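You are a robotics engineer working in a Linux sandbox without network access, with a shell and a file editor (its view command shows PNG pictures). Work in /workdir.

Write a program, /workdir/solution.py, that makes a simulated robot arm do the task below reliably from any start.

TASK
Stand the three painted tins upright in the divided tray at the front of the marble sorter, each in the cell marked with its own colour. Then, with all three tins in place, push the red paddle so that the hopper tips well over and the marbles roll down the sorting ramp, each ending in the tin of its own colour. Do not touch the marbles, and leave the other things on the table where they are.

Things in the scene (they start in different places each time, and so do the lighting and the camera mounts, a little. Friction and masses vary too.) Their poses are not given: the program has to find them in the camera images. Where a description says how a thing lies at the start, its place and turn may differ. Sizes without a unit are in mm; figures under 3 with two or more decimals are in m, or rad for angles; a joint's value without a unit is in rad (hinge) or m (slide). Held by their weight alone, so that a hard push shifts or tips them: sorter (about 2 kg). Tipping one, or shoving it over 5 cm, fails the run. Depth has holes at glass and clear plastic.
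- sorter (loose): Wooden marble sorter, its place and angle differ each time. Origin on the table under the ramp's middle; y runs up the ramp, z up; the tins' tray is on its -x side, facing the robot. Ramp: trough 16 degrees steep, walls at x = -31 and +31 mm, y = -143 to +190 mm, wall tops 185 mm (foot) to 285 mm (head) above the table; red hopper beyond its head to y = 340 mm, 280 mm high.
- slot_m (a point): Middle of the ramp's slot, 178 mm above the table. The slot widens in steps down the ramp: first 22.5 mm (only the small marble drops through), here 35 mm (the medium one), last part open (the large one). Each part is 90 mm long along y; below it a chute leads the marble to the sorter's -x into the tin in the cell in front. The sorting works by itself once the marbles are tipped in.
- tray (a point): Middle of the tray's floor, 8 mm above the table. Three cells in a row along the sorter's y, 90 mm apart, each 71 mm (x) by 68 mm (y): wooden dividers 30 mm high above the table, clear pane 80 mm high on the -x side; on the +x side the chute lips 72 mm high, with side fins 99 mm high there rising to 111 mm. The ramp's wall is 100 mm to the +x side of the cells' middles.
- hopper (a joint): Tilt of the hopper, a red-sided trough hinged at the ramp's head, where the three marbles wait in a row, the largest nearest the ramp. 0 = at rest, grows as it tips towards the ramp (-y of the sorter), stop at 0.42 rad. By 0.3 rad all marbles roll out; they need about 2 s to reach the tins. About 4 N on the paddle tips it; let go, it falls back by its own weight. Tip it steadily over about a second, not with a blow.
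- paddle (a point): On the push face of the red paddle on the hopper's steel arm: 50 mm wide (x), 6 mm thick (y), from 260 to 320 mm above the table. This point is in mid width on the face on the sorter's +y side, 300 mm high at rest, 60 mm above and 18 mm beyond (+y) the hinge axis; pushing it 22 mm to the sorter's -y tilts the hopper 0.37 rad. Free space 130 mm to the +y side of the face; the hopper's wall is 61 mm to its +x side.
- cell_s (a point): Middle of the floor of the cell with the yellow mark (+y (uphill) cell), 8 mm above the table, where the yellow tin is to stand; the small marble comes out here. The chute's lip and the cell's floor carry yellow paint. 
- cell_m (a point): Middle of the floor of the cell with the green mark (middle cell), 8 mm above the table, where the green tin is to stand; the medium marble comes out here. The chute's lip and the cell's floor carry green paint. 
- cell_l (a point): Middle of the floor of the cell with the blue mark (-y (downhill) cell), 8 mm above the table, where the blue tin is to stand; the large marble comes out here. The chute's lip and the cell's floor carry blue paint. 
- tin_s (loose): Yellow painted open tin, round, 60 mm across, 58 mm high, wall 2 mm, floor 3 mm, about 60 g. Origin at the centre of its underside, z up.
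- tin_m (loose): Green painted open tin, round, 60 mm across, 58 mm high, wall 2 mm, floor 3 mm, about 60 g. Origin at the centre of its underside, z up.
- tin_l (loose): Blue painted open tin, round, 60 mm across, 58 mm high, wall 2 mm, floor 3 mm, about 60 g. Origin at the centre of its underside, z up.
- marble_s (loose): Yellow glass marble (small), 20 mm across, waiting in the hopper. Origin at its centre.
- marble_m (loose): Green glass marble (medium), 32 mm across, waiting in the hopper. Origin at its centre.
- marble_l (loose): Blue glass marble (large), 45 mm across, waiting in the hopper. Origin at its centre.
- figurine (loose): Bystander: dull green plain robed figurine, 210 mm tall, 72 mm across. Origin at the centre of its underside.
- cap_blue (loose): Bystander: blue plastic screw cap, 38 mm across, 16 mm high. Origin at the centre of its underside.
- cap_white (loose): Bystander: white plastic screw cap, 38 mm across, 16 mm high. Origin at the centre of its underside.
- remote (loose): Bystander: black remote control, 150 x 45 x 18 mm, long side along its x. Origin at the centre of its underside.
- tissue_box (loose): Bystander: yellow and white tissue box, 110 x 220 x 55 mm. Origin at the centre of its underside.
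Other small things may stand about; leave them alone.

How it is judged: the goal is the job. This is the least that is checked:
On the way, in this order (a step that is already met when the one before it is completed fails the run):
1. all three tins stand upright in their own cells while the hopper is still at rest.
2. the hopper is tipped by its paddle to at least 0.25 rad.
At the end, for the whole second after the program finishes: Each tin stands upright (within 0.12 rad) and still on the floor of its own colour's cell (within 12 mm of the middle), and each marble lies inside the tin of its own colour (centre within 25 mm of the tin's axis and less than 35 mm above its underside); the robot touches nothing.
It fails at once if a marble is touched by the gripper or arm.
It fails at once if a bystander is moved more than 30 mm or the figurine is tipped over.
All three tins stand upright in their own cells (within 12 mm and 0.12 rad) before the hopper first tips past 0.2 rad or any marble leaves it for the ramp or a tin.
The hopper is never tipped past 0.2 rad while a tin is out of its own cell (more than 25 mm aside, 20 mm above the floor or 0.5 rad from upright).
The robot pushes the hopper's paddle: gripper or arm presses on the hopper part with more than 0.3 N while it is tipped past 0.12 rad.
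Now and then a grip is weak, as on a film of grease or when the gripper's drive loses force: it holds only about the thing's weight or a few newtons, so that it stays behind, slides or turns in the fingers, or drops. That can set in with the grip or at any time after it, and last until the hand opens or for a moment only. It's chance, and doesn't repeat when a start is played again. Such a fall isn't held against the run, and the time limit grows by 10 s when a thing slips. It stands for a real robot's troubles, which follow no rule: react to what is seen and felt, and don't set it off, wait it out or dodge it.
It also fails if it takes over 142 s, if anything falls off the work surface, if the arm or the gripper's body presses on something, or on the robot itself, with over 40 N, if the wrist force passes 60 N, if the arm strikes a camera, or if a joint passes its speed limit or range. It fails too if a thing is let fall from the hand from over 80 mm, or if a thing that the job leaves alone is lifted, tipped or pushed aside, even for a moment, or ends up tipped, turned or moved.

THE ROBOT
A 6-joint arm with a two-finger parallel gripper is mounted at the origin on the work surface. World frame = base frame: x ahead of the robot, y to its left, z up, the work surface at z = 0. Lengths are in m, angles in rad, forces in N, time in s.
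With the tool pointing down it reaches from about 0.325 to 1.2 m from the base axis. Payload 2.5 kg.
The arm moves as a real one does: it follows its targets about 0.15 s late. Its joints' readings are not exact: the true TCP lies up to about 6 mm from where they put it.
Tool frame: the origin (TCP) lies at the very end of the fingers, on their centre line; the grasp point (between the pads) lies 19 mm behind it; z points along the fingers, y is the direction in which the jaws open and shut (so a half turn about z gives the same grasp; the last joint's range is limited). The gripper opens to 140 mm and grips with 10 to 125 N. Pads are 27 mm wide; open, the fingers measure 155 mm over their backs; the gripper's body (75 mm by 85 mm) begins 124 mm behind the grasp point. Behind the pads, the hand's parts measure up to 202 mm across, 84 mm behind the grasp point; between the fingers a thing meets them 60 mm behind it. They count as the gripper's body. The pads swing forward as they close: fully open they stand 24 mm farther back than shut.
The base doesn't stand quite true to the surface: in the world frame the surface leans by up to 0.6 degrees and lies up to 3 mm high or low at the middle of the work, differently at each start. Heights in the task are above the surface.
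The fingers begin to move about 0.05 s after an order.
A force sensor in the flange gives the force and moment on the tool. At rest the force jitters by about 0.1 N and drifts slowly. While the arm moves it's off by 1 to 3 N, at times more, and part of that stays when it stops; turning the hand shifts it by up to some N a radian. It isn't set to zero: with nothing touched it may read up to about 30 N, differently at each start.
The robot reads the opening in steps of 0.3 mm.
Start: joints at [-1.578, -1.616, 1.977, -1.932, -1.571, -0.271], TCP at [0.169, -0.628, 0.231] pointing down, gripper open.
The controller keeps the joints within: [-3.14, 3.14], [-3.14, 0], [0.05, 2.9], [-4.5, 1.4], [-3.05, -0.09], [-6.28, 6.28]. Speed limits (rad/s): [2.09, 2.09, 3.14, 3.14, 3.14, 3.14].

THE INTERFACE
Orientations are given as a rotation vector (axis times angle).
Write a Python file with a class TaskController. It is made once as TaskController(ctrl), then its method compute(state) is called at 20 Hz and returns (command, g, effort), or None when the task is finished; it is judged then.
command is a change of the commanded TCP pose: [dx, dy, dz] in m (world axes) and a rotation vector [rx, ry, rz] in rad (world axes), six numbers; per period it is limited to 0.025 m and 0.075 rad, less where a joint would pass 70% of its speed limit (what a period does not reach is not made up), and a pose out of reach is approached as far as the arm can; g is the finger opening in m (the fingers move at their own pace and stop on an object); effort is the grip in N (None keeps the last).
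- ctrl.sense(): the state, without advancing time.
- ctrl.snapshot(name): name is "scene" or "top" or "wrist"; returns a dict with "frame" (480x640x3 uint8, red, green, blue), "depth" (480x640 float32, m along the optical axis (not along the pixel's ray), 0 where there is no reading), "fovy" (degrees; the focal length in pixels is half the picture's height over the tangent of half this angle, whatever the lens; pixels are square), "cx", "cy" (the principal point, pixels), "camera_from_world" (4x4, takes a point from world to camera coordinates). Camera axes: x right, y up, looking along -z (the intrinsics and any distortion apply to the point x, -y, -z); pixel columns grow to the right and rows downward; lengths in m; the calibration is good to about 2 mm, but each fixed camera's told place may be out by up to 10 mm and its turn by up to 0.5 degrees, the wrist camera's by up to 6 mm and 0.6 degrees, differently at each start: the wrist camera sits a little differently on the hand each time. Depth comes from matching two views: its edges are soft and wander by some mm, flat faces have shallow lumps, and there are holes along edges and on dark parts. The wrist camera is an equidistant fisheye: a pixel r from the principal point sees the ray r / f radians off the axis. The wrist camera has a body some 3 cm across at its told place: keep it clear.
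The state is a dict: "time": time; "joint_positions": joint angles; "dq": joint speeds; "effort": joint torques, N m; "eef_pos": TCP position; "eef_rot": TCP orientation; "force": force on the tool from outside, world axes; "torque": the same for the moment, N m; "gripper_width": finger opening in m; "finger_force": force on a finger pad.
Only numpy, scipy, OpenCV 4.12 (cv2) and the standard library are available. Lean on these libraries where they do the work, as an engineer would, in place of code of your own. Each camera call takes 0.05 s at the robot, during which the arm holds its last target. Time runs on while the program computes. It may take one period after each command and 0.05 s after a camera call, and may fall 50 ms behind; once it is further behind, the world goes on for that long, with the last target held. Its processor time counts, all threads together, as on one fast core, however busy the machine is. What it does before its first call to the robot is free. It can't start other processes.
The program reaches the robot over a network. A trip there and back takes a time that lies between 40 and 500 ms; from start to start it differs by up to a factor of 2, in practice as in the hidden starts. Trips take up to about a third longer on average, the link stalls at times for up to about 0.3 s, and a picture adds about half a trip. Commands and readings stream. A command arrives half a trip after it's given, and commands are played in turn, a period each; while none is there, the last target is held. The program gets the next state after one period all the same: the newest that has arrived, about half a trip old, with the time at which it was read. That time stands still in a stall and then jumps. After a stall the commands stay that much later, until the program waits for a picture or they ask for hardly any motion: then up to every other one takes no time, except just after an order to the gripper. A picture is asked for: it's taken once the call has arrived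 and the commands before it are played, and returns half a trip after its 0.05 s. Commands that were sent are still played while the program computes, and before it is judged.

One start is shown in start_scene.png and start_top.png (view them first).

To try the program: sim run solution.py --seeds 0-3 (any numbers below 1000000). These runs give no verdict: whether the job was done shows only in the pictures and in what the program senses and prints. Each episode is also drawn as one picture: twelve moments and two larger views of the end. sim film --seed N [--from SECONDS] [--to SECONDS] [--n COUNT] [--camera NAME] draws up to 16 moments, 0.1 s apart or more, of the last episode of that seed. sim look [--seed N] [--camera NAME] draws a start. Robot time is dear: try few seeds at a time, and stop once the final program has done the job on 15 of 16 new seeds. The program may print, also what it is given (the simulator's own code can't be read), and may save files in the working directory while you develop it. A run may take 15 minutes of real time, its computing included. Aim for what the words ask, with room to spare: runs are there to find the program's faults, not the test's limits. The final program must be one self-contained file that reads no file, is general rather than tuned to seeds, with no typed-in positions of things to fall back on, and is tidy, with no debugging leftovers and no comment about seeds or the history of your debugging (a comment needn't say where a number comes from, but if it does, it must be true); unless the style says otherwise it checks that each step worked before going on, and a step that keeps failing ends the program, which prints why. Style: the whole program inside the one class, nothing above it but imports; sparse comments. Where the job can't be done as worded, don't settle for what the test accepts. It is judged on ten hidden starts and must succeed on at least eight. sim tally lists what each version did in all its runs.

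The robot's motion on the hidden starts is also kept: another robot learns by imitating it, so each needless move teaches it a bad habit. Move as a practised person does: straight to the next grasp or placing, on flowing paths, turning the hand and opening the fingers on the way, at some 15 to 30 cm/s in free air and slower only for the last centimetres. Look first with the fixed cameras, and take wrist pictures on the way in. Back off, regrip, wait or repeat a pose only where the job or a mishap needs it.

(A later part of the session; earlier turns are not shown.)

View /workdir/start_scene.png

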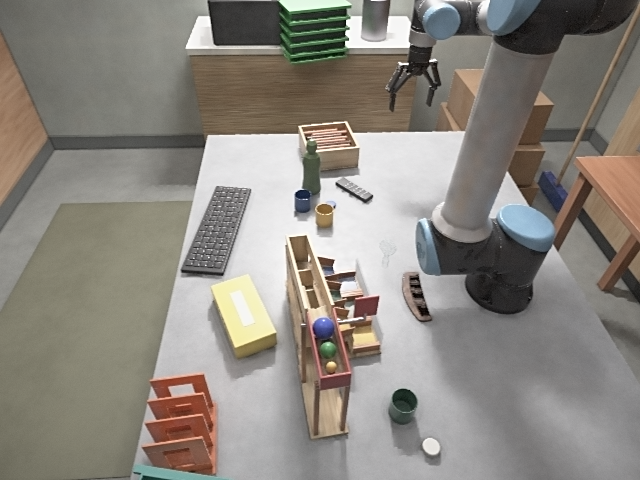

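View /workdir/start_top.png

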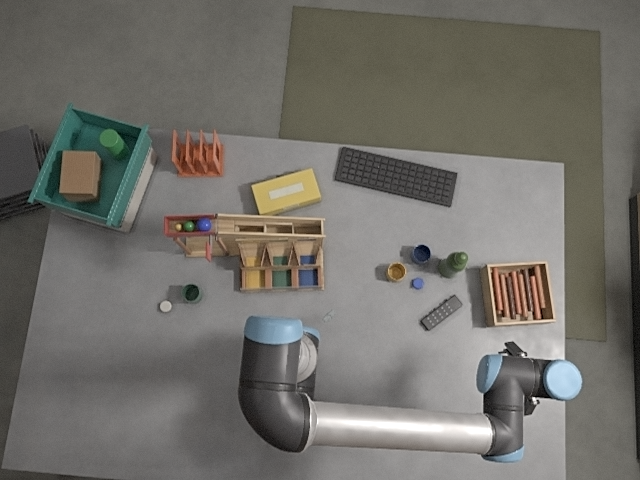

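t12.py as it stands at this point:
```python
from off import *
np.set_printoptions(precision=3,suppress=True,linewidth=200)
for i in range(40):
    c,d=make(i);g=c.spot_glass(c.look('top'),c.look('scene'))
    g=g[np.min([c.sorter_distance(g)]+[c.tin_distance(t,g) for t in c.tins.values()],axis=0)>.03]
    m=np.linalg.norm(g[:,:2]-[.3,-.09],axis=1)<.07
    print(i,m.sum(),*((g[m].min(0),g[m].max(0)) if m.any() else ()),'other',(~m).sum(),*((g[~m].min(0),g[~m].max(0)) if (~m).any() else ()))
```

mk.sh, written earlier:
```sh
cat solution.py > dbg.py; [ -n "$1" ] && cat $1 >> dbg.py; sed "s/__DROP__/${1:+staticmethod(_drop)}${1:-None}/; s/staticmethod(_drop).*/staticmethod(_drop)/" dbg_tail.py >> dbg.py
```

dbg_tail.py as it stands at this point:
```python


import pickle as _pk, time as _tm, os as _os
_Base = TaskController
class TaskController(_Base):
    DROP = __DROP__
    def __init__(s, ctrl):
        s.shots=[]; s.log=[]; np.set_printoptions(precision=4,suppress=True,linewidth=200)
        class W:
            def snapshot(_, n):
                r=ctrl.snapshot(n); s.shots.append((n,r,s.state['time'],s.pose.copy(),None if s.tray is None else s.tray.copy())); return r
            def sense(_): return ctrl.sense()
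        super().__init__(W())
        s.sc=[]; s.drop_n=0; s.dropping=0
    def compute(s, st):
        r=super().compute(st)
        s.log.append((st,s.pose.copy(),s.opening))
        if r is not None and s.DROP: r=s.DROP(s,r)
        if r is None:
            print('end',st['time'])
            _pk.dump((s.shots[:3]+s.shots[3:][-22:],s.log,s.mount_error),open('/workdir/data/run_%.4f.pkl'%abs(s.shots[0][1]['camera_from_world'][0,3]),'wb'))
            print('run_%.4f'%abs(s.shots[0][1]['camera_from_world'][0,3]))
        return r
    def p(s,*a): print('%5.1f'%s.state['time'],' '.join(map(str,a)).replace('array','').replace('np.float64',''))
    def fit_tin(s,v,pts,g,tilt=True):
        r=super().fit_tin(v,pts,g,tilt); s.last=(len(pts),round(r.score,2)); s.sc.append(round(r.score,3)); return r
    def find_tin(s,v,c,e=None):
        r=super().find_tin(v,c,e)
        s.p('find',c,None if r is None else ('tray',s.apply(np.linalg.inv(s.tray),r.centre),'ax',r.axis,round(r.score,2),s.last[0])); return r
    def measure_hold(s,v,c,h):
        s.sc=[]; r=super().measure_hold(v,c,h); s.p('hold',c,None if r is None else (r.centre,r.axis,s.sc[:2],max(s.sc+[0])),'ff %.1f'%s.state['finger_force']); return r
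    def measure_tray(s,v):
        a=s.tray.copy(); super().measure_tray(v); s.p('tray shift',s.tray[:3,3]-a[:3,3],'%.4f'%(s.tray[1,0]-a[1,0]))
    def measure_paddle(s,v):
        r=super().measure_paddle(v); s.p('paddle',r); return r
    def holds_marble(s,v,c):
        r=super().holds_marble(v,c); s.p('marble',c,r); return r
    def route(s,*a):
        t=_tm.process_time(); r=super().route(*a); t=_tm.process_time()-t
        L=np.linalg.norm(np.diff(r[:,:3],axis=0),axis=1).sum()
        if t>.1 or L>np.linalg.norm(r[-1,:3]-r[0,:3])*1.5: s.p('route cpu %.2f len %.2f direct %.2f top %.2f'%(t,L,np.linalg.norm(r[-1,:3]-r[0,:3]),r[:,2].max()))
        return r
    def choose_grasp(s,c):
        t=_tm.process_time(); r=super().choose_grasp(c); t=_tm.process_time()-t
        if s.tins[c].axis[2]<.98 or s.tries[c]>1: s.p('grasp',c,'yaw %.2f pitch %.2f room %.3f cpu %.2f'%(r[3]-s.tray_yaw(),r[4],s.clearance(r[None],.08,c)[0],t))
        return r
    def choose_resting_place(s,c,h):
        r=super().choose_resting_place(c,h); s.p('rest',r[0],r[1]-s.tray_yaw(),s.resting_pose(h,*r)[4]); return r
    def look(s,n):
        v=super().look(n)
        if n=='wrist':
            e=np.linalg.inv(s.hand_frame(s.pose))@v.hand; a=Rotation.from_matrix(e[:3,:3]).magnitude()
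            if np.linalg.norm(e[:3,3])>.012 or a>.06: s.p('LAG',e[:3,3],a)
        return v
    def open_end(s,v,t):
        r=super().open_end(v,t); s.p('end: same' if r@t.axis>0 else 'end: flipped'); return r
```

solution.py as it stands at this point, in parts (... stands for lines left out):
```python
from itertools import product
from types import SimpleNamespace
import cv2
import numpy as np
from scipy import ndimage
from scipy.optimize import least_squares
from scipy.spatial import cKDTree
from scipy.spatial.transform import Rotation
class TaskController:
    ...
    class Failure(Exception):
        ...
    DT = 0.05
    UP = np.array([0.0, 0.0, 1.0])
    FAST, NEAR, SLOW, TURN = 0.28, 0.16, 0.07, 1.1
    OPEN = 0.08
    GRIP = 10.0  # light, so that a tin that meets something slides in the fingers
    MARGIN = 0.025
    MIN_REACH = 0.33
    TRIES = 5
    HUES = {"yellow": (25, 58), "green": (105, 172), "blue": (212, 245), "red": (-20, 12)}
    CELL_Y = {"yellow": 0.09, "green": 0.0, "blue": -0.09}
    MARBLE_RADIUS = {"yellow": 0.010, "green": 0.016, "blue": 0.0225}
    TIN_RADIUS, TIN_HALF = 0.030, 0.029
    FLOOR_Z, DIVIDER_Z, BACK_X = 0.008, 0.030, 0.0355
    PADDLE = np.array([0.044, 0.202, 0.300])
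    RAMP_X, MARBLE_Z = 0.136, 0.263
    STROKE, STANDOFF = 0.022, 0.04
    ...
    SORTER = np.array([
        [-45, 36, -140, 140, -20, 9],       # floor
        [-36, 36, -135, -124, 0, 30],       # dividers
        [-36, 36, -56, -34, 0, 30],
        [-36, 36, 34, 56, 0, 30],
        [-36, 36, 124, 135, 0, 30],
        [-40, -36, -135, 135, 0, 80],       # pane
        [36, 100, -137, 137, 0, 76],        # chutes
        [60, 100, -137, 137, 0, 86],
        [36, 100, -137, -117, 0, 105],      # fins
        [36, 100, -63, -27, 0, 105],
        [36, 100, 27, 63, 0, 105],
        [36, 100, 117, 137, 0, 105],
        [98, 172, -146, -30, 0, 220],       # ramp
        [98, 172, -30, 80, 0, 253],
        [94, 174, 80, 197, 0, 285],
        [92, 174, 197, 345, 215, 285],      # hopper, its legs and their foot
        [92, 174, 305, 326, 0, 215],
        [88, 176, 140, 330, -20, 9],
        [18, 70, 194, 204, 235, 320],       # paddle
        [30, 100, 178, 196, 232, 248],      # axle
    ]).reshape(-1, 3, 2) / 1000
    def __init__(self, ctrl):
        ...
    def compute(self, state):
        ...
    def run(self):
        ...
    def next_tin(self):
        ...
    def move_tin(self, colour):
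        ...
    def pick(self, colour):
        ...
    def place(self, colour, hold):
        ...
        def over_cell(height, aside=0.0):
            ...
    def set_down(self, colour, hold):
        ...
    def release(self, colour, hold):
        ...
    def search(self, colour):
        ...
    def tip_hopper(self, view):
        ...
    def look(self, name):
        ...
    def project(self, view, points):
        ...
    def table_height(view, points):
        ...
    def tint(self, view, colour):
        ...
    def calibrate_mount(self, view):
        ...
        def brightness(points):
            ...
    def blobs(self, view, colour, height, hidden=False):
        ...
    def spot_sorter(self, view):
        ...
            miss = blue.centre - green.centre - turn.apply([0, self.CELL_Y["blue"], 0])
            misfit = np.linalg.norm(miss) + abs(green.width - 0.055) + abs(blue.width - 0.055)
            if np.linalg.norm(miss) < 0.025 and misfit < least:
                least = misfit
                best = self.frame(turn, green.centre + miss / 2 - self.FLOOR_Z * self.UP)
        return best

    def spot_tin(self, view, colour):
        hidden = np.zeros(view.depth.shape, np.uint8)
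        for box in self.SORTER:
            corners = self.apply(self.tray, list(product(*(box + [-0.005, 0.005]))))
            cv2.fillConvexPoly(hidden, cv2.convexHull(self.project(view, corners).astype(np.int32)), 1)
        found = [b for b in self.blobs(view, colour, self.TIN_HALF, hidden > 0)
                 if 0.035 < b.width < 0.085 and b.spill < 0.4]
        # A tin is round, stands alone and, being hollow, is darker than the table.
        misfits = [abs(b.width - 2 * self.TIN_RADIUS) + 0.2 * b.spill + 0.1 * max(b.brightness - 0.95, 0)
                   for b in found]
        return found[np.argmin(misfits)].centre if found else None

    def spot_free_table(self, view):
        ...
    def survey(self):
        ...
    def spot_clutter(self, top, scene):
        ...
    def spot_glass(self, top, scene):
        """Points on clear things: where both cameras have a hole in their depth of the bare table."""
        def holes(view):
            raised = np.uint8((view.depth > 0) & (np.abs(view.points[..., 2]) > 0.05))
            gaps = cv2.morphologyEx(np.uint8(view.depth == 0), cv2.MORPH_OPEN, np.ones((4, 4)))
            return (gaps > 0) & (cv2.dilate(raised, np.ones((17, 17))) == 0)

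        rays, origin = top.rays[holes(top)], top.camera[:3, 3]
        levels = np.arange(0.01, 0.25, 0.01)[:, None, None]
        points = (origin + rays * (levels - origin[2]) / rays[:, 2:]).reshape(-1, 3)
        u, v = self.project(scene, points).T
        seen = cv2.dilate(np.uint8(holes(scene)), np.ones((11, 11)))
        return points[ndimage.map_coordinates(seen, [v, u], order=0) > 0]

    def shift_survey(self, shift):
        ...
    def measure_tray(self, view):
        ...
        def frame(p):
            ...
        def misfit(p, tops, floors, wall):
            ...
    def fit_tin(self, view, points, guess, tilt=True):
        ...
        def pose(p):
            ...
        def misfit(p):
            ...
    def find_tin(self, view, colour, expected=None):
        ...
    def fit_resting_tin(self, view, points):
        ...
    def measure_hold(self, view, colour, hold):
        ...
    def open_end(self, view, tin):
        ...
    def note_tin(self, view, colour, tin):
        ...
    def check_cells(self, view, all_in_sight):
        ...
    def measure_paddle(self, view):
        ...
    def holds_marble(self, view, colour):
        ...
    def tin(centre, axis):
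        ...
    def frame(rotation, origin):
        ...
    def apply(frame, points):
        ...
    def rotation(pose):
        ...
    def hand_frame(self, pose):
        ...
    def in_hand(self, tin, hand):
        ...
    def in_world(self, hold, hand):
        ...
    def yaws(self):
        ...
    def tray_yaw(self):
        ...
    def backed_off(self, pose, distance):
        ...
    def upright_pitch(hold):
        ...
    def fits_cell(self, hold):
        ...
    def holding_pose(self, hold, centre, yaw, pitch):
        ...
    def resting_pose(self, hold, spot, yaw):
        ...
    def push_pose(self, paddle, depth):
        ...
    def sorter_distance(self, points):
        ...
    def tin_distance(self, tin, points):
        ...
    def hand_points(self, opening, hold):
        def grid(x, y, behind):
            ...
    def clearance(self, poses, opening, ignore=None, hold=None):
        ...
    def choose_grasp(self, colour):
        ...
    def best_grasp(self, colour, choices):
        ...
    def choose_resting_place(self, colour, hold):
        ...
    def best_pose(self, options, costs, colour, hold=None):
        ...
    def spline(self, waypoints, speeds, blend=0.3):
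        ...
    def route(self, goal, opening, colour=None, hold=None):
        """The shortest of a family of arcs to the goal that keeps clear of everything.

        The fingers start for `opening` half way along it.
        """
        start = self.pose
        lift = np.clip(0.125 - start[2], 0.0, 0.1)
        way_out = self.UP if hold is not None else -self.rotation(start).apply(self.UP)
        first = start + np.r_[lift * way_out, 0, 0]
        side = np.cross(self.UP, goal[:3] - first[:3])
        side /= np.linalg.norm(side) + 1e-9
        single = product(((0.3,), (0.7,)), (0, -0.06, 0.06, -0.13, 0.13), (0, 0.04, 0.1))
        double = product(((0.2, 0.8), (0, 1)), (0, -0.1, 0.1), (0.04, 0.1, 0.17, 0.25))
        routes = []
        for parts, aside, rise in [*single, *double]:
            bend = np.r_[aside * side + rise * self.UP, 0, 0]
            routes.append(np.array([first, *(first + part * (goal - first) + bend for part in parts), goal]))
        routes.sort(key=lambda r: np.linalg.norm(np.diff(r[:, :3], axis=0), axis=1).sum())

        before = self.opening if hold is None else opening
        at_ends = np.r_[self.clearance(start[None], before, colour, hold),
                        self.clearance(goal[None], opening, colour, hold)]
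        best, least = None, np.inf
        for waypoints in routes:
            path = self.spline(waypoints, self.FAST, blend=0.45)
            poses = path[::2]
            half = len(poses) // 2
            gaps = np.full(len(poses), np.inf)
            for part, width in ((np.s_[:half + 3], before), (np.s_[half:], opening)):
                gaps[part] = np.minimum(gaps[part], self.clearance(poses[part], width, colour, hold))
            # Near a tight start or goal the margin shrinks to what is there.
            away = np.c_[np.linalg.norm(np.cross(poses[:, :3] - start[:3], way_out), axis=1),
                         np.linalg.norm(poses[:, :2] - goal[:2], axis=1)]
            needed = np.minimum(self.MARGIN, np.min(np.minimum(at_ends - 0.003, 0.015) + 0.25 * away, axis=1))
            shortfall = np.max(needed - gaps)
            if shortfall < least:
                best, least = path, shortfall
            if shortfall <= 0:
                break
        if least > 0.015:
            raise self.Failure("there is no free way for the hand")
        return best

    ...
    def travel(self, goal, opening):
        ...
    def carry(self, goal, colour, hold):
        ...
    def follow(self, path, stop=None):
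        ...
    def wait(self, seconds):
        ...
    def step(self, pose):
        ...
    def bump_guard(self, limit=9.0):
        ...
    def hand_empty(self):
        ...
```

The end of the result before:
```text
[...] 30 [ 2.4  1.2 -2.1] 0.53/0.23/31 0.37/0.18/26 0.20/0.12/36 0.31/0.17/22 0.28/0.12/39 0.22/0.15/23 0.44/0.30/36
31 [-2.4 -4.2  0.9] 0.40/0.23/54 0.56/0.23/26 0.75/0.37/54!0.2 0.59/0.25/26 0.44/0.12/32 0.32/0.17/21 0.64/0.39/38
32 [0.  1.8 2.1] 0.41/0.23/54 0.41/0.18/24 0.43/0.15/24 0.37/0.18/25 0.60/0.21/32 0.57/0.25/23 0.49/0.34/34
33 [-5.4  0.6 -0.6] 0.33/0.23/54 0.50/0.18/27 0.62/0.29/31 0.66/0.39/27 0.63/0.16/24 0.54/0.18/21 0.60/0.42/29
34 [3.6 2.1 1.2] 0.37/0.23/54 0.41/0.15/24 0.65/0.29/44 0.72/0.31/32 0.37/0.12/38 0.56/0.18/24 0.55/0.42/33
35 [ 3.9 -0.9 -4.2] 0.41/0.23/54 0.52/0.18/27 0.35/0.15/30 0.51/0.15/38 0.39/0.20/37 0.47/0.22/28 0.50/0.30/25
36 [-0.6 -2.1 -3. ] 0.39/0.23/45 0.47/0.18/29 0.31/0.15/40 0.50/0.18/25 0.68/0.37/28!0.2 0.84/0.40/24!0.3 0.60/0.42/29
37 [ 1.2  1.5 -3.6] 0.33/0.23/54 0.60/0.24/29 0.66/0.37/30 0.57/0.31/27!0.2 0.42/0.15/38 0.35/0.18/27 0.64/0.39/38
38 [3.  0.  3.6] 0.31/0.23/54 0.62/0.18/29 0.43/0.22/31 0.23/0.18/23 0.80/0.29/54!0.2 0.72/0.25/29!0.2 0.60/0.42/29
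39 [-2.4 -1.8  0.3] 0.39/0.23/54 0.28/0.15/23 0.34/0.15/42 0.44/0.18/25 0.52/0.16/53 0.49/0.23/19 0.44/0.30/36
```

```bash
cd /workdir; python3 - <<'E'
s=open('solution.py').read()
def rep(a,b):
    global s
    assert s.count(a)==1,a
    s=s.replace(a,b)
def sub(a,b,new):
    global s
    i=s.index(a);j=s.index(b,i);s=s[:i]+new+s[j:]
sub("    def spot_tin(","                 if 0.035 < b.width",'''    def sorter_mask(self, view, margin):
        mask = np.zeros(view.depth.shape, np.uint8)
        for box in self.SORTER:
            corners = self.apply(self.tray, list(product(*(box + [-margin, margin]))))
            cv2.fillConvexPoly(mask, cv2.convexHull(self.project(view, corners).astype(np.int32)), 1)
        return mask > 0

    def spot_tin(self, view, colour):
        found = [b for b in self.blobs(view, colour, self.TIN_HALF, self.sorter_mask(view, 0.005))
''')
rep("top.rays[holes(top)]","top.rays[holes(top) & ~self.sorter_mask(top, 0.03)]")
rep('''        return points[ndimage.map_coordinates(seen, [v, u], order=0) > 0]''','''        points = points[ndimage.map_coordinates(seen, [v, u], order=0) > 0]
        feet = cKDTree(points[points[:, 2] < 0.035, :2])
        return points[feet.query(points[:, :2])[0] < 0.045]''')
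open('solution.py','w').write(s)
E
python3 t12.py | awk '{print}' | grep -v 'other 0$' ; python3 t12.py | awk '{printf "%s ",$2}'; echo; OMP_NUM_THREADS=1 python3 t9.py 2>&1| cut -c1-170
```

```text
31 771 [ 0.307 -0.118  0.01 ] [ 0.353 -0.084  0.15 ] other 11 [ 0.937 -0.843  0.01 ] [ 0.942 -0.817  0.02 ]
0 907 752 809 1091 1056 944 915 942 929 801 927 892 980 927 941 787 754 973 1055 968 1130 890 760 1012 884 809 831 983 1078 943 771 1233 1036 991 1207 913 1063 1136 881 
0 [ 3.6 -1.2  1.5] 0.37/0.23/54 0.56/0.18/28 0.28/0.12/39 0.37/0.15/26 0.53/0.15/46 0.41/0.18/26 0.64/0.39/38
1 [2.1 4.5 1.5] 0.41/0.23/54 0.57/0.18/31 0.39/0.12/26 0.50/0.17/26 0.31/0.12/40 0.51/0.18/27 0.44/0.30/36
2 [ 4.8 -0.6 -0.9] 0.42/0.23/48 0.48/0.17/28!0.2 0.33/0.15/34 0.54/0.18/40 0.22/0.12/33 0.30/0.15/24 0.50/0.30/25
3 [0.6 0.  2.1] 0.40/0.23/54 0.54/0.17/28 0.28/0.12/38 0.37/0.15/23 0.30/0.12/35 0.25/0.17/23 0.64/0.39/38
4 [-0.9  0.  -4.2] 0.39/0.23/54 0.53/0.18/27 0.33/0.12/31 0.45/0.17/24 0.31/0.15/40 0.50/0.18/33 0.44/0.30/36
5 [-4.5 -0.6 -2.1] 0.43/0.23/54 0.34/0.17/26 0.43/0.12/48 0.65/0.23/31 0.31/0.12/43 0.40/0.15/25 0.50/0.30/25
6 [ 0.6 -1.8  3.9] 0.47/0.23/51 0.42/0.18/26 0.30/0.15/32 0.42/0.17/22 0.35/0.12/50 0.51/0.15/28 0.64/0.39/38
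7 [0.6 1.5 2.1] 0.46/0.23/54 0.47/0.18/28 0.29/0.12/37 0.25/0.15/26 0.52/0.15/27 0.37/0.18/26 0.64/0.39/38
8 [1.8 2.1 1.8] 0.45/0.23/54 0.41/0.17/25 0.35/0.12/44 0.53/0.15/28 0.37/0.12/48 0.46/0.18/26 0.48/0.30/23
9 [-0.3 -2.1  1.5] 0.40/0.23/49 0.43/0.17/24 0.26/0.12/40 0.46/0.18/31 0.39/0.12/54 0.46/0.15/28 0.50/0.30/25
10 [ 3.6  4.2 -3.3] 0.36/0.23/54 0.39/0.17/26 0.41/0.15/29 0.54/0.22/27 0.40/0.12/30 0.41/0.15/28 0.43/0.30/36
11 [ 5.1 -2.1 -2.1] 0.30/0.23/54 0.52/0.18/30 0.31/0.16/26 0.44/0.22/24 0.37/0.15/52 0.52/0.15/27 0.64/0.39/38
12 [-1.8  1.2  4.2] 0.46/0.23/54 0.44/0.15/22 0.41/0.12/54 0.55/0.15/30 0.34/0.12/29 0.49/0.22/28 0.50/0.30/25
13 [ 0.  -3.   2.4] 0.46/0.23/54 0.51/0.17/23 0.26/0.12/26 0.43/0.15/22 0.42/0.12/40 0.54/0.18/32 0.48/0.30/23
14 [ 2.4 -0.6  0.6] 0.49/0.23/41 0.39/0.18/27 0.23/0.12/38 0.43/0.17/23 0.26/0.12/25 0.42/0.15/25 0.48/0.30/25
15 [-0.3  6.   3.9] 0.33/0.23/54 0.38/0.15/24 0.24/0.12/36 0.44/0.18/26 0.36/0.12/49 0.45/0.15/27 0.50/0.30/25
16 [3.3 1.2 3.3] 0.30/0.23/54 0.35/0.15/23 0.32/0.15/34 0.61/0.19/35 0.41/0.12/54 0.49/0.15/26 0.50/0.30/25
17 [-0.9 -1.2 -1.8] 0.32/0.23/54 0.53/0.17/26 0.34/0.15/42 0.45/0.18/32 0.35/0.12/54 0.50/0.15/26 0.64/0.39/38
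18 [ 3.9 -0.3  3.9] 0.39/0.23/54 0.52/0.18/25 0.38/0.12/36 0.48/0.17/26 0.37/0.15/26 0.56/0.18/27 0.44/0.30/36
19 [ 1.5  3.6 -0.3] 0.54/0.23/52 0.26/0.17/21 0.43/0.12/41 0.71/0.32/31!0.2 0.40/0.12/45 0.36/0.15/27 0.44/0.30/36
20 [0.6 0.  1.5] 0.32/0.23/49 0.47/0.18/29 0.31/0.12/40 0.51/0.18/28 0.46/0.12/54 0.55/0.15/31 0.50/0.30/25
21 [-1.8 -0.3  1.2] 0.44/0.23/54 0.44/0.17/23 0.31/0.12/25 0.44/0.18/29 0.37/0.12/54 0.52/0.15/23 0.64/0.39/38
22 [ 1.2 -0.6 -1.2] 0.37/0.23/54 0.34/0.15/23 0.27/0.15/41 0.39/0.18/31 0.46/0.16/23 0.38/0.15/28 0.44/0.30/36
23 [ 2.7 -1.2  3.9] 0.31/0.23/54 0.49/0.18/30 0.34/0.12/35 0.28/0.15/24 0.54/0.21/38 0.35/0.18/26 0.64/0.39/38
24 [-4.8  5.1 -2.1] 0.41/0.23/54 0.34/0.17/24 0.27/0.15/30 0.50/0.17/25 0.33/0.12/41 0.43/0.15/29 0.50/0.30/25
25 [1.8 4.8 1.2] 0.34/0.23/54 0.31/0.15/22 0.24/0.15/41 0.36/0.18/28 0.55/0.12/54 0.49/0.18/22 0.44/0.30/36
26 [5.4 2.1 0.9] 0.45/0.23/54 0.30/0.15/26 0.34/0.15/27 0.50/0.22/31 0.41/0.12/54 0.57/0.15/28 0.64/0.39/38
27 [-0.3 -3.9 -2.1] 0.36/0.23/54 0.50/0.17/26 0.37/0.12/47 0.55/0.15/27 0.42/0.12/48 0.52/0.18/26 0.48/0.30/25
28 [-2.7  2.4 -2.7] 0.47/0.23/54 0.40/0.18/27 0.38/0.12/38 0.32/0.17/26 0.62/0.21/31 0.82/0.31/61!0.2 0.44/0.30/36
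29 [2.7 0.  2.7] 0.36/0.23/54 0.44/0.17/23 0.37/0.12/25 0.32/0.15/26 0.52/0.15/30 0.62/0.18/28 0.44/0.30/36
30 [ 2.4  1.2 -2.1] 0.53/0.23/31 0.37/0.18/26 0.20/0.12/36 0.31/0.17/22 0.28/0.12/39 0.22/0.15/23 0.44/0.30/36
31 [-2.4 -4.2  0.9] 0.40/0.23/54 0.49/0.15/23 0.33/0.12/46 0.43/0.15/25 0.44/0.12/32 0.32/0.17/21 0.64/0.39/38
32 [0.  1.8 2.1] 0.41/0.23/54 0.39/0.17/23 0.43/0.15/24 0.37/0.18/26 0.55/0.12/37 0.41/0.15/25 0.44/0.30/36
33 [-5.4  0.6 -0.6] 0.33/0.23/54 0.50/0.18/29 0.39/0.12/24 0.26/0.15/26 0.63/0.16/24 0.54/0.18/30 0.50/0.30/25
34 [3.6 2.1 1.2] 0.37/0.23/54 0.41/0.15/24 0.42/0.12/43 0.52/0.15/23 0.37/0.12/38 0.56/0.18/24 0.43/0.30/36
35 [ 3.9 -0.9 -4.2] 0.41/0.23/54 0.52/0.18/27 0.33/0.12/45 0.50/0.15/26 0.39/0.20/37 0.47/0.22/28 0.50/0.30/25
36 [-0.6 -2.1 -3. ] 0.39/0.23/45 0.47/0.18/29 0.31/0.15/40 0.50/0.18/27 0.29/0.12/26 0.39/0.17/25 0.48/0.30/23
37 [ 1.2  1.5 -3.6] 0.33/0.23/54 0.55/0.15/27 0.25/0.12/43 0.34/0.15/24 0.42/0.15/38 0.35/0.18/27 0.64/0.39/38
38 [3.  0.  3.6] 0.31/0.23/54 0.52/0.15/27 0.30/0.12/38 0.19/0.15/20 0.62/0.12/47 0.54/0.15/29 0.50/0.30/25
39 [-2.4 -1.8  0.3] 0.39/0.23/54 0.28/0.15/23 0.34/0.15/42 0.44/0.18/25 0.50/0.12/54 0.45/0.15/29 0.44/0.30/36
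```

```bash
cd /workdir; sed -i 's/(0, -0.06, 0.06, -0.13, 0.13), (0, 0.04, 0.1))/(0, -0.06, 0.06, -0.13, 0.13, -0.2, 0.2), (0, 0.04, 0.1))/' solution.py; sh mk.sh drop1.py; sim run dbg.py --seeds 8,10 | grep -v -e 'tray shift' -e marble\ [ygb] | sed "s/[]()',[]//g"; sim tally | tail -2; sed -n '243,$p' solution.py
```

```text
seed 8: ran 57.56 s 1.24 s of it while the program computed
  peaks forces smoothed over 0.04 s; joint_speed as a share of its limit: {wrist_N: 6.93 joint_speed: 0.51}
  printed:
      4.4 find yellow tray -0.0992 -0.199   0.0287 ax 0. 0. 1. 0.98 3744
      6.5 DROP yellow 0.235
    The yellow tin slipped from the hand.
      8.4 find yellow tray -0.0718 -0.1204  0.029  ax 0. 0. 1. 0.99 3184
      8.4 grasp yellow yaw 0.00 pitch 0.00 room 0.018 cpu 0.04
     10.1 find yellow tray -0.0706 -0.1199  0.0294 ax 0. 0. 1. 0.98 3522
     13.6 hold yellow -0.0001  0.      0.     -0.0213  0.0039 -0.9998 0.989 0.989 ff 10.2
     17.4 find blue tray -0.0528  0.3364  0.0281 ax 0. 0. 1. 0.99 3440
     20.5 DROP blue 0.113
    The blue tin slipped from the hand.
     22.4 find blue tray -0.0918  0.0273  0.0301 ax  0.9974 -0.0708 -0.0107 0.98 1748
     22.4 grasp blue yaw -0.15 pitch 0.00 room 0.013 cpu 0.20
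     24.3 find blue tray -0.0937  0.0248  0.0288 ax  0.9975 -0.0701 -0.0064 0.98 2586
     27.3 end: flipped
     27.3 hold blue -0.0004  0.0001 -0.0119  1.     -0.0047 -0.0005 0.982 0.982 ff 11.4
     27.3 rest  0.6794 -0.3032 -0.     -0.5 -1.0
     30.1 end: same
     30.1 hold blue  0.0006  0.0001 -0.0118  1.     -0.0092  0.0011 0.956 0.956 ff 11.4
     33.0 grasp blue yaw 0.00 pitch 0.00 room 0.064 cpu 0.02
     33.0 route cpu 0.00 len 0.15 direct 0.07 top 0.11
     35.4 find blue tray  0.2171 -0.2887  0.0315 ax 0. 0. 1. 0.98 3643
     39.2 hold blue -0.0002  0.     -0.0001 -0.0213 -0.0011 -0.9998 0.978 0.978 ff 11.0
     39.2 find yellow tray 0.0001 0.0911 0.0375 ax 0. 0. 1. 0.91 3190
     43.3 find green tray  0.0655 -0.3589  0.0308 ax 0. 0. 1. 1.0 3455
     46.2 DROP green 0.051
     47.2 hold green None ff 0.0
    The green tin slipped from the hand.
     48.1 find green tray -0.0018 -0.0019  0.0366 ax 0. 0. 1. 0.98 2191
     50.8 find blue tray -0.0018 -0.091   0.0375 ax 0. 0. 1. 0.97 1188
     50.8 find green tray -0.0041 -0.0025  0.037  ax 0. 0. 1. 0.97 946
     50.8 find yellow tray -0.0021  0.0901  0.037  ax 0. 0. 1. 0.83 1600
     50.8 paddle 0.0442 0.2023 0.2985
    Done: each marble lies in the tin of its colour.
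    end 55.5
    run_0.0367
seed 10: ran 71.06 s 2.1 s of it while the program computed
  peaks forces smoothed over 0.04 s; joint_speed as a share of its limit: {wrist_N: 6.98 joint_speed: 0.44}
  printed:
      4.4 find blue tray -0.0893 -0.3762  0.0307 ax 0. 0. 1. 0.98 3492
      6.4 DROP blue 0.237
    The blue tin slipped from the hand.
      8.1 find blue tray -0.081  -0.3176  0.0293 ax 0. 0. 1. 0.98 3141
      8.1 grasp blue yaw 0.00 pitch 0.00 room 0.116 cpu 0.02
      9.9 find blue tray -0.0813 -0.3159  0.0274 ax 0. 0. 1. 0.98 3159
     13.5 hold blue -0.0003  0.0003  0.0004 -0.0184  0.0035 -0.9998 0.978 0.978 ff 10.2
     17.5 find green tray  0.174  -0.335   0.0285 ax 0. 0. 1. 0.99 3324
     20.6 DROP green 0.108
    The green tin slipped from the hand.
     22.4 find green tray -0.0023 -0.2358  0.0301 ax  0.3182 -0.9479 -0.0153 0.99 1675
     22.4 grasp green yaw -1.13 pitch 0.00 room 0.050 cpu 0.13
     24.6 find green tray -0.0007 -0.2437  0.0279 ax  0.3703 -0.9287 -0.0206 0.99 2785
     27.5 end: same
     27.5 hold green  0.0002  0.0003 -0.0115 -0.9987  0.0493  0.0113 0.988 0.988 ff 10.5
     27.5 rest  0.47   -0.2337 -0.     3.0 1.0
     32.5 end: same
     32.5 hold green  0.0003  0.0003 -0.0115 -0.9986  0.0522  0.0098 0.984 0.984 ff 10.5
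     35.3 grasp green yaw 0.00 pitch 0.00 room 0.039 cpu 0.03
     35.3 route cpu 0.08 len 0.24 direct 0.07 top 0.14
     39.6 find green tray  0.0616 -0.2538  0.0279 ax 0. 0. 1. 1.0 3268
     43.4 hold green 0.0002 0.0003 0.     -0.0148 -0.001  -0.9999 0.99 0.99 ff 10.2
     43.4 find blue tray -0.0009 -0.0906  0.0372 ax 0. 0. 1. 0.96 3044
     47.4 find yellow tray 0.0113 0.3111 0.0312 ax 0. 0. 1. 0.98 4467
     49.9 DROP yellow 0.055
     51.0 hold yellow None ff 0.0
    The yellow tin slipped from the hand.
     51.9 find yellow tray 0.0701 0.2684 0.0351 ax 0. 0. 1. 0.85 2659
     51.9 grasp yellow yaw 0.11 pitch 0.50 room 0.004 cpu 0.39
     54.1 find yellow tray 0.071  0.2685 0.0354 ax -0.1481  0.0475  0.9878 0.98 2566
     57.0 hold yellow  0.0052 -0.0001 -0.0013 -0.3212  0.0223 -0.9468 0.989 0.989 ff 12.7
     57.0 route cpu 0.26 len 0.43 direct 0.19 top 0.19
     59.9 hold yellow  0.0052 -0.     -0.0016 -0.3289  0.017  -0.9442 0.975 0.975 ff 12.6
     59.9 find blue tray -0.0003 -0.0899  0.0373 ax 0. 0. 1. 0.95 2545
     59.9 find green tray 0.0005 0.0005 0.037  ax 0. 0. 1. 0.97 2477
     64.1 find blue tray  0.0008 -0.092   0.0422 ax 0. 0. 1. 0.98 1448
     64.1 find green tray  0.0023 -0.0003  0.0407 ax 0. 0. 1. 0.94 1156
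     64.1 find yellow tray 0.0011 0.0885 0.0408 ax  0.0114 -0.0286  0.9995 0.8 1082
     64.1 paddle 0.0449 0.2009 0.3021
    Done: each marble lies in the tin of its colour.
    end 69.0167
    run_0.0655
seed 8 drawn picture: /workdir/pics/film_71_8.png
seed 10 drawn picture: /workdir/pics/film_71_10.png
2 run
version 13, dbg.py: 2 runs, on seeds 8,10; peak wrist force 7 N, highest fall 76 mm, largest shift of a thing to be left alone 10 mm
The program as it stands hasn't run.
    def tip_hopper(self, view):
        for extra in (0.0, 0.002, 0.004):
            paddle = self.measure_paddle(view)
            touch, tipped = (self.push_pose(paddle, d) for d in (-0.005, self.STROKE + extra))
            path = self.spline([touch, tipped], [0.1, 0.022])
            yield from self.follow(path, self.bump_guard(14.0))
            yield from self.wait(1.5)
            yield from self.follow(self.spline([touch, self.push_pose(paddle, -self.STANDOFF)], [0.04, 0.1]))
            for _ in range(2):
                view = self.look("wrist")
                missing = [c for c in self.CELL_Y if not self.holds_marble(view, c)]
                if not missing:
                    return
                yield from self.wait(1.0)
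            print(f"No marble seen in: {', '.join(missing)}.")
        raise self.Failure("not all marbles reached their tins")

    # ---- Seeing ----

    def look(self, name):
        shot = self.ctrl.snapshot(name)
        self.state = self.ctrl.sense()
        focal = 240 / np.tan(np.radians(shot["fovy"]) / 2)
        if name not in self.rays:
            row, col = np.mgrid[:480, :640]
            x, y = (col - shot["cx"]) / focal, (row - shot["cy"]) / focal
            angle = np.hypot(x, y) + 1e-9
            scale = np.tan(angle) / angle if name == "wrist" else 1.0
            self.rays[name] = np.dstack([x * scale, -y * scale, -np.ones_like(x)]).astype(np.float32)
        view = SimpleNamespace(camera=np.linalg.inv(shot["camera_from_world"]), focal=focal,
                               principal=(shot["cx"], shot["cy"]), fisheye=name == "wrist",
                               frame=shot["frame"], depth=shot["depth"])
        if name == "wrist":
            if self.camera_in_hand is None:
                self.camera_in_hand = np.linalg.inv(self.hand_frame(self.pose)) @ view.camera
                self.calibrate_mount(view)
            view.hand = view.camera @ np.linalg.inv(self.camera_in_hand)
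            view.camera[:3, 3] += view.hand[:3, :3] @ self.mount_error
        view.rays = cv2.transform(self.rays[name], view.camera[:3, :3])
        view.points = view.rays * view.depth[..., None] + view.camera[:3, 3].astype(np.float32)
        # Readings smeared across an edge show as very steep depth.
        jump = cv2.morphologyEx(view.depth, cv2.MORPH_GRADIENT, np.ones((3, 3), np.uint8))
        view.solid = (view.depth > 0) & (jump < view.depth * 12 / focal)

        table = (view.solid & (np.abs(view.points[..., 2]) < 0.02))[::6, ::6]
        if table.sum() < 100:
            raise self.Failure(f"the {name} camera does not see the table")
        white = np.median(view.frame[::6, ::6][table], axis=0)
        balanced = cv2.transform(cv2.blur(view.frame, (3, 3)).astype(np.float32), np.diag(1 / white))
        view.hsv = cv2.cvtColor(balanced, cv2.COLOR_RGB2HSV)
        ground = view.points[::6, ::6][table].astype(float)
        basis, keep = np.c_[ground[:, :2], np.ones(len(ground))], slice(None)
        for _ in range(5):
            view.table = np.linalg.lstsq(basis[keep], ground[keep, 2], rcond=None)[0]
            error = np.abs(basis @ view.table - ground[:, 2])
            keep = error < 2.5 * np.median(error)
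        return view

    def project(self, view, points):
        local = self.apply(np.linalg.inv(view.camera), points) * [1, -1, -1]
        flat = local[..., :2] / local[..., 2:]
        if view.fisheye:
            radius = np.linalg.norm(flat, axis=-1, keepdims=True) + 1e-9
            flat *= np.arctan(radius) / radius
        return flat * view.focal + view.principal

    @staticmethod
    def table_height(view, points):
        return points[..., :2] @ view.table[:2] + view.table[2]

    def tint(self, view, colour):
        low, high = self.HUES[colour]
        hue = view.hsv[..., 0]
        return view.hsv[..., 1] * (((hue > low) & (hue < high)) | (hue > low + 360))

    def calibrate_mount(self, view):
        """Finds the wrist camera's offset from the outline of the fully open fingertips."""
        inner, outer, half, tip = 0.070, 0.0775, 0.0135, -0.0275
        edges = []
        for s in (-1, 1):
            edges += [([half, s * inner, tip], [-half, s * inner, tip], [0, -s, 0]),
                      ([half, s * inner, tip], [half, s * outer, tip], [1, 0, 0]),
                      ([-half, s * inner, tip], [-half, s * inner, tip - 0.03], [-0.7, -0.7 * s, 0])]
        outline = np.vstack([np.linspace(a, b, 12)[1:-1] for a, b, _ in edges])
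        outward = 0.0008 * np.repeat([n for _, _, n in edges], 10, axis=0)
        grey = cv2.GaussianBlur(view.frame.mean(axis=2), (0, 0), 0.8)
        hand = self.hand_frame(self.pose)

        def brightness(points):
            pixels = self.project(view, self.apply(hand, points))
            return ndimage.map_coordinates(grey, [pixels[..., 1], pixels[..., 0]], order=1)

        for step, count in ((0.0012, 7), (0.0003, 4)):
            grid = self.mount_error + step * np.array(list(product(range(-count, count + 1), repeat=3)))
            points = outline - grid[:, None]
            contrast = brightness(points + outward) - brightness(points - outward)
            self.mount_error = grid[np.tanh(contrast / 30).sum(axis=1).argmax()]

    def blobs(self, view, colour, height, hidden=False):
        """Yields the patches of a colour near a height, each as its largest inner circle."""
        tint = self.tint(view, colour) * np.sqrt(view.hsv[..., 2]) * ~np.asarray(hidden)
        smooth = cv2.GaussianBlur(tint, (0, 0), 3)
        peaks = (smooth == cv2.dilate(smooth, np.ones((13, 13)))) & (smooth > 0.03)
        rows, cols = np.mgrid[-24:25, -24:25]
        for v, u in np.argwhere(peaks[24:-24, 24:-24]):
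            window = np.s_[v:v + 49, u:u + 49]
            patch = cv2.blur(tint[window], (3, 3)) > 0.45 * smooth[window][24, 24]
            inset = cv2.distanceTransform(np.uint8(patch), cv2.DIST_L2, 5) * (np.hypot(rows, cols) < 7)
            middle, radius = inset.argmax(), inset.max()
            out = np.hypot(rows - rows.flat[middle], cols - cols.flat[middle]) - radius
            inside = patch & (out < 2)
            levels = view.points[window][inside & (view.depth[window] > 0), 2]
            if not 2 < radius < 16 or len(levels) == 0 or abs(np.median(levels) - height) > 0.05:
                continue
            ray = view.rays[window][inside].mean(axis=0)
            distance = (height - view.camera[2, 3]) / ray[2]
            centre = view.camera[:3, 3] + distance * ray
            if 0.25 < np.hypot(*centre[:2]) < 1.1:
                yield SimpleNamespace(centre=centre, width=2 * radius * distance / view.focal,
                                      spill=patch[(out > 3) & (out < 7)].mean(),
                                      brightness=np.median(view.hsv[window][inside, 2]))

    def spot_sorter(self, view):
        """Finds the tray frame from the green and blue cell floors and the blue marble."""
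        best, least = None, np.inf
        for green, blue, marble in product(self.blobs(view, "green", self.FLOOR_Z),
                                           self.blobs(view, "blue", self.FLOOR_Z),
                                           self.blobs(view, "blue", self.MARBLE_Z)):
            to_marble = (marble.centre - green.centre)[:2]
            distance = np.linalg.norm(to_marble)
            if not 0.2 < distance < 0.33:
                continue
            turn = Rotation.from_euler("z", np.arctan2(to_marble[1], to_marble[0])
                                       - np.arccos(self.RAMP_X / distance))
            miss = blue.centre - green.centre - turn.apply([0, self.CELL_Y["blue"], 0])
            misfit = np.linalg.norm(miss) + abs(green.width - 0.055) + abs(blue.width - 0.055)
            if np.linalg.norm(miss) < 0.025 and misfit < least:
                least = misfit
                best = self.frame(turn, green.centre + miss / 2 - self.FLOOR_Z * self.UP)
        return best

    def sorter_mask(self, view, margin):
        mask = np.zeros(view.depth.shape, np.uint8)
        for box in self.SORTER:
            corners = self.apply(self.tray, list(product(*(box + [-margin, margin]))))
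            cv2.fillConvexPoly(mask, cv2.convexHull(self.project(view, corners).astype(np.int32)), 1)
        return mask > 0

    def spot_tin(self, view, colour):
        found = [b for b in self.blobs(view, colour, self.TIN_HALF, self.sorter_mask(view, 0.005))
                 if 0.035 < b.width < 0.085 and b.spill < 0.4]
        # A tin is round, stands alone and, being hollow, is darker than the table.
        misfits = [abs(b.width - 2 * self.TIN_RADIUS) + 0.2 * b.spill + 0.1 * max(b.brightness - 0.95, 0)
                   for b in found]
        return found[np.argmin(misfits)].centre if found else None

    def spot_free_table(self, view):
        """Points of the table with no edge of any thing near them."""
        edges = cv2.Canny(cv2.GaussianBlur(view.frame, (0, 0), 1.2), 25, 45)
        room = cv2.distanceTransform(255 - edges, cv2.DIST_L2, 3) * view.depth / view.focal
        points = view.points[::14, ::14][(room[::14, ::14] > 0.08)]
        reach = np.hypot(points[:, 0], points[:, 1])
        usable = (np.abs(points[:, 2]) < 0.03) & (reach > 0.38) & (reach < 0.85) & (points[:, 0] > 0.12)
        return points[usable] * [1, 1, 0]

    def survey(self):
        for _ in range(3):
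            top = self.look("top")
            self.tray = self.spot_sorter(top)
            if self.tray is not None:
                spots = {c: self.spot_tin(top, c) for c in self.CELL_Y}
                if all(spot is not None for spot in spots.values()):
                    break
        else:
            raise self.Failure("the top camera does not show the sorter and all three tins")
        self.tins = {c: self.tin(spot, self.UP) for c, spot in spots.items()}
< truncated lines 265-469 >
...") > 0.25)]
        red = self.apply(np.linalg.inv(self.tray), red)
        paddle = red[np.all(np.abs(red - self.PADDLE) < [0.035, 0.014, 0.035], axis=1)]
        face = paddle[np.abs(paddle[:, 2] - self.PADDLE[2]) < 0.012]
        if len(face) < 30:
            raise self.Failure("the paddle is not seen at rest")
        return np.array([np.mean(np.percentile(face[:, 0], [3, 97])), np.median(face[:, 1]),
                         np.percentile(paddle[:, 2], 95) - 0.02])

    def holds_marble(self, view, colour):
        offset = view.points[view.solid & (self.tint(view, colour) > 0.08)] - self.tins[colour].centre
        above_floor = offset[:, 2] + self.TIN_HALF - 0.003
        radius = self.MARBLE_RADIUS[colour]
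        inside = ((np.hypot(offset[:, 0], offset[:, 1]) < 0.024)
                  & (above_floor > radius) & (above_floor < 2 * radius + 0.005))
        return inside.sum() > 1e5 * radius ** 2

    # ---- Geometry ----

    @staticmethod
    def tin(centre, axis):
        return SimpleNamespace(centre=np.array(centre, float), axis=np.array(axis, float))

    @staticmethod
    def frame(rotation, origin):
        matrix = np.eye(4)
        matrix[:3, :3], matrix[:3, 3] = rotation.as_matrix(), origin
        return matrix

    @staticmethod
    def apply(frame, points):
        return np.asarray(points) @ frame[:3, :3].T + frame[:3, 3]

    @staticmethod
    def rotation(pose):
        angles = np.concatenate([pose[..., 3:], np.full_like(pose[..., :1], np.pi)], axis=-1)
        return Rotation.from_euler("ZYX", angles)

    def hand_frame(self, pose):
        return self.frame(self.rotation(pose), pose[:3])

    def in_hand(self, tin, hand):
        return self.tin(self.apply(np.linalg.inv(hand), tin.centre), tin.axis @ hand[:3, :3])

    def in_world(self, hold, hand):
        return self.tin(self.apply(hand, hold.centre), hand[:3, :3] @ hold.axis)

    def yaws(self):
        """A full turn of headings that keeps the last joint within its range."""
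        return self.tray_yaw() + np.arange(-1.5, 4.8, 0.25)

    def tray_yaw(self):
        """The yaw with the jaws along the row of cells and the camera away from the ramp."""
        return np.arctan2(self.tray[1, 0], self.tray[0, 0]) - np.pi

    def backed_off(self, pose, distance):
        position = pose[..., :3] - distance * self.rotation(pose).apply(self.UP)
        return np.concatenate([position, pose[..., 3:]], axis=-1)

    @staticmethod
    def upright_pitch(hold):
        return np.arctan2(-hold.axis[0], -hold.axis[2])

    def fits_cell(self, hold):
        return -0.15 < self.upright_pitch(hold) < 0.35 and abs(hold.axis[1]) < 0.45

    def holding_pose(self, hold, centre, yaw, pitch):
        pose = np.r_[centre, yaw, pitch]
        pose[:3] -= self.rotation(pose).apply(hold.centre)
        return pose

    def resting_pose(self, hold, spot, yaw):
        """Rests the tin on the table as near upright as the hand can lean; it tips the rest itself."""
        pitch = np.clip(self.upright_pitch(hold), -1.0, 1.0) if abs(hold.axis[1]) < 0.7 else 0.0
        pose = self.holding_pose(hold, spot, yaw, pitch)
        axis = self.rotation(pose).apply(hold.axis)
        pose[2] += self.TIN_RADIUS * np.hypot(*axis[:2]) + self.TIN_HALF * abs(axis[2]) + 0.001
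        return pose

    def push_pose(self, paddle, depth):
        finger = 0.0075
        return np.r_[self.apply(self.tray, paddle + [0, finger - depth, 0]), self.tray_yaw(), 0.0]

    def sorter_distance(self, points):
        local = self.apply(np.linalg.inv(self.tray), points).astype(np.float32)
        nearest = np.inf
        for box in self.SORTER.astype(np.float32):
            gap = np.abs(local - box.mean(axis=1)) - np.diff(box)[:, 0] / 2
            x, y, z = np.moveaxis(gap, -1, 0)
            outside = np.sqrt(np.maximum(x, 0) ** 2 + np.maximum(y, 0) ** 2 + np.maximum(z, 0) ** 2)
            nearest = np.minimum(nearest, outside + np.minimum(np.maximum(np.maximum(x, y), z), 0))
        return nearest

    def tin_distance(self, tin, points):
        offset = points - tin.centre
        along = offset @ tin.axis
        radius = np.sqrt(np.maximum(np.einsum("...i,...i", offset, offset) - along ** 2, 0))
        return np.maximum(radius - self.TIN_RADIUS, np.abs(along) - self.TIN_HALF)

    def hand_points(self, opening, hold):
        def grid(x, y, behind):
            return np.array(list(product(x, y, -np.asarray(behind))))

        jaw = opening / 2
        circle = np.array([(np.cos(a), np.sin(a), 0) for a in np.arange(12) * np.pi / 6])
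        points = [
            grid(np.linspace(-0.0135, 0.0135, 4), (-jaw - 0.008, -jaw, jaw, jaw + 0.008),
                 (0.003, 0.02, 0.04, 0.06)),                                                # pads
            grid((-0.02, 0.02), np.linspace(-1, 1, 7) * (jaw + 0.032), (0.075, 0.1)),       # knuckles
            grid((-0.02, 0.02), (-0.07, 0.07), (0.125, 0.15)),                              # links
            grid((-0.0375, 0, 0.0375), (-0.0425, 0, 0.0425), (0.145, 0.175, 0.205)),        # body
            grid((0.06, 0.098), (-0.05, -0.017, 0.017, 0.05), (0.208, 0.245)),              # camera
            *(0.048 * circle - behind * self.UP for behind in (0.235, 0.265, 0.295))]       # flange
        if hold is not None:
            across = np.linalg.svd(hold.axis[None])[2][1:]
            points += [hold.centre + self.TIN_RADIUS * circle[:, :2] @ across + h * self.TIN_HALF * hold.axis
                       for h in (-1, 0, 1)]
        return np.vstack(points)

    def clearance(self, poses, opening, ignore=None, hold=None):
        """For each pose, the gap between the scene and the hand, the wrist and any held tin."""
        turned = self.rotation(poses).as_matrix()
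        points = poses[:, None, :3] + self.hand_points(opening, hold) @ turned.transpose(0, 2, 1)
        wrist = poses[:, :3] - 0.36 * turned[:, :, 2]
        reach = np.hypot(wrist[:, 0], wrist[:, 1])
        heading = np.arctan2(wrist[:, 1], wrist[:, 0]) - np.arcsin(np.minimum(0.174 / reach, 1))
        left = np.c_[-np.sin(heading), np.cos(heading), np.zeros(len(poses))]
        out = np.cross(turned[:, :, 2], left)
        out /= np.linalg.norm(out, axis=1, keepdims=True)
        housings = np.stack([wrist - a * out - b * left - 0.04 * self.UP for a, b in
                             ((0, 0), (0.06, 0), (0.12, 0), (0.12, 0.09), (0.12, 0.174))], axis=1)
        points = np.concatenate([points, housings], axis=1)
        gaps = [self.sorter_distance(points),
                self.clutter.query(points, distance_upper_bound=0.06)[0] - 0.006]
        gaps += [self.tin_distance(t, points) for c, t in self.tins.items() if c != ignore]
        gap = np.min(gaps, axis=0)
        gap[:, -housings.shape[1]:] -= 0.035
        return np.minimum(gap.min(axis=1), reach - self.MIN_REACH + self.MARGIN)

    # ---- Planning ----

    def choose_grasp(self, colour):
        tin, yaws = self.tins[colour], self.yaws()
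        grasp = None
        if tin.axis[2] > np.cos(0.15):
            grasp = self.best_grasp(colour, product(yaws, (0.0, 0.12, 0.24), [0.0], [0.0]))
        if grasp is None:
            square = np.arctan2(tin.axis[1], tin.axis[0]) + np.arange(4) * np.pi / 2
            yaws = np.r_[yaws, (square - yaws[0]) % (2 * np.pi) + yaws[0]]
            grasp = self.best_grasp(colour, product(yaws, (-0.25, 0.0, 0.25, 0.5, 0.7),
                                                    (0.0, 0.005, 0.012), (-0.012, 0.0, 0.012)))
        if grasp is None:
            raise self.Failure(f"there is no room for the hand at the {colour} tin")
        return grasp

    def best_grasp(self, colour, choices):
        """Choices give yaw, pitch, and the fingertips' depth past the centre and offset along the axis."""
        tin = self.tins[colour]
        options, costs = [], []
        for yaw, pitch, deeper, along in choices:
            pose = self.backed_off(np.r_[tin.centre + along * tin.axis, yaw, pitch], -deeper)
            hold = self.in_hand(tin, self.hand_frame(pose))
            skew, askew = abs(self.upright_pitch(hold)), abs(hold.axis[1])
            if self.fits_cell(hold) and not along:
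                cost = 2 * skew + 6 * askew + 100 * deeper
            elif deeper and askew < 0.45:
                # Across the diameter; leaning away from the camera would hide the tin's end from it.
                cost = 3 + 2 * abs(pitch) + 3 * (pitch < 0) + 12 * askew - 70 * deeper + 60 * abs(along)
            elif deeper and askew > 0.98 and not along:
                # End to end: this only serves to get the tin out into the open.
                cost = 7 + 3 * abs(pitch) + 100 * (1 - askew)
            else:
                continue
            options.append(pose)
            costs.append(cost)
        best = self.best_pose(np.array(options), costs, colour)
        return None if best is None else options[best]

    def choose_resting_place(self, colour, hold):
        nearest = np.argsort(np.linalg.norm(self.free_spots - self.pose[:3], axis=1))[:24]
        choices = list(product(self.free_spots[nearest], self.yaws()[::2]))
        options = np.reshape([self.resting_pose(hold, spot, yaw) for spot, yaw in choices], (-1, 5))
        # Leaning away from the base keeps the hand clear of the arm.
        outward = np.cos(options[:, 3] - np.arctan2(options[:, 1], options[:, 0])) * options[:, 4]
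        costs = (6 * (np.abs(options[:, 4]) - outward)
                 + 3 * np.linalg.norm(options[:, :2] - self.pose[:2], axis=1))
        best = self.best_pose(options, costs, colour, hold)
        if best is None:
            raise self.Failure(f"there is no free spot to put the {colour} tin down")
        return choices[best]

    def best_pose(self, options, costs, colour, hold=None):
        """The index of the pose that best trades room around the hand against turning it, or None."""
        if len(options) == 0:
            return None
        room = np.min([self.clearance(self.backed_off(options, back), self.OPEN, colour, hold)
                       for back in (0.0, 0.03, 0.08)], axis=0)
        turning = np.abs(options[:, 3] - self.tray_yaw()) + 0.5 * np.abs(options[:, 3] - self.pose[3])
        total = costs + 0.4 * turning + 100 * np.maximum(0.035 - room, 0) + 1000 * np.maximum(0.004 - room, 0)
        return np.where(room > 0.001, total, np.inf).argmin() if room.max() > 0.001 else None

    def spline(self, waypoints, speeds, blend=0.3):
        """One pose per period from the present pose through the waypoints, with rounded corners."""
        knots = np.vstack([self.pose, *waypoints])
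        legs = np.diff(knots, axis=0)
        durations = np.maximum(np.linalg.norm(legs[:, :3], axis=1) / speeds,
                               np.linalg.norm(legs[:, 3:], axis=1) / self.TURN)
        times = np.r_[0, np.cumsum(durations + 1e-6)]
        ticks = np.arange(-blend, times[-1] + blend + self.DT, self.DT)
        window = np.hanning(round(blend / self.DT) + 2)[1:-1]
        return np.stack([np.convolve(np.interp(ticks, times, k), window / window.sum(), "valid")
                         for k in knots.T], axis=1)[2:]

    def route(self, goal, opening, colour=None, hold=None):
        """The shortest of a family of arcs to the goal that keeps clear of everything.

        The fingers start for `opening` half way along it.
        """
        start = self.pose
        lift = np.clip(0.125 - start[2], 0.0, 0.1)
        way_out = self.UP if hold is not None else -self.rotation(start).apply(self.UP)
        first = start + np.r_[lift * way_out, 0, 0]
        side = np.cross(self.UP, goal[:3] - first[:3])
        side /= np.linalg.norm(side) + 1e-9
        single = product(((0.3,), (0.7,)), (0, -0.06, 0.06, -0.13, 0.13, -0.2, 0.2), (0, 0.04, 0.1))
        double = product(((0.2, 0.8), (0, 1)), (0, -0.1, 0.1), (0.04, 0.1, 0.17, 0.25))
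        routes = []
        for parts, aside, rise in [*single, *double]:
            bend = np.r_[aside * side + rise * self.UP, 0, 0]
            routes.append(np.array([first, *(first + part * (goal - first) + bend for part in parts), goal]))
        routes.sort(key=lambda r: np.linalg.norm(np.diff(r[:, :3], axis=0), axis=1).sum())

        before = self.opening if hold is None else opening
        at_ends = np.r_[self.clearance(start[None], before, colour, hold),
                        self.clearance(goal[None], opening, colour, hold)]
        best, least = None, np.inf
        for waypoints in routes:
            path = self.spline(waypoints, self.FAST, blend=0.45)
            poses = path[::2]
            half = len(poses) // 2
            gaps = np.full(len(poses), np.inf)
            for part, width in ((np.s_[:half + 3], before), (np.s_[half:], opening)):
                gaps[part] = np.minimum(gaps[part], self.clearance(poses[part], width, colour, hold))
            # Near a tight start or goal the margin shrinks to what is there.
            away = np.c_[np.linalg.norm(np.cross(poses[:, :3] - start[:3], way_out), axis=1),
                         np.linalg.norm(poses[:, :2] - goal[:2], axis=1)]
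            needed = np.minimum(self.MARGIN, np.min(np.minimum(at_ends - 0.003, 0.015) + 0.25 * away, axis=1))
            shortfall = np.max(needed - gaps)
            if shortfall < least:
                best, least = path, shortfall
            if shortfall <= 0:
                break
        if least > 0.015:
            raise self.Failure("there is no free way for the hand")
        return best

    # ---- Moving ----

    def travel(self, goal, opening):
        path = self.route(goal, opening)
        yield from self.follow(path[:len(path) // 2])
        self.opening = opening
        yield from self.follow(path[len(path) // 2:])

    def carry(self, goal, colour, hold):
        """Returns False, after braking, if the tin is lost on the way."""
        path = self.route(goal, 2 * self.TIN_RADIUS, colour, hold)
        for pose in path:
            if self.hand_empty():
                yield from self.follow(self.pose + np.outer([0.8, 1.4, 1.8, 2.0], pose - self.pose))
                return False
            yield self.step(pose)
        return True

    def follow(self, path, stop=None):
        for pose in path:
            if stop is not None and stop():
                return False
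            yield self.step(pose)
        return True

    def wait(self, seconds):
        for _ in range(round(seconds / self.DT)):
            yield self.step(self.pose)

    def step(self, pose):
        turn = (self.rotation(pose) * self.rotation(self.pose).inv()).as_rotvec()
        command = np.r_[pose[:3] - self.pose[:3], turn]
        self.pose = pose
        return command, self.opening, self.GRIP

    def bump_guard(self, limit=9.0):
        rest = np.array(self.state["force"])
        return lambda: np.linalg.norm(self.state["force"] - rest) > limit

    def hand_empty(self):
        return self.state["gripper_width"] < 0.04
```

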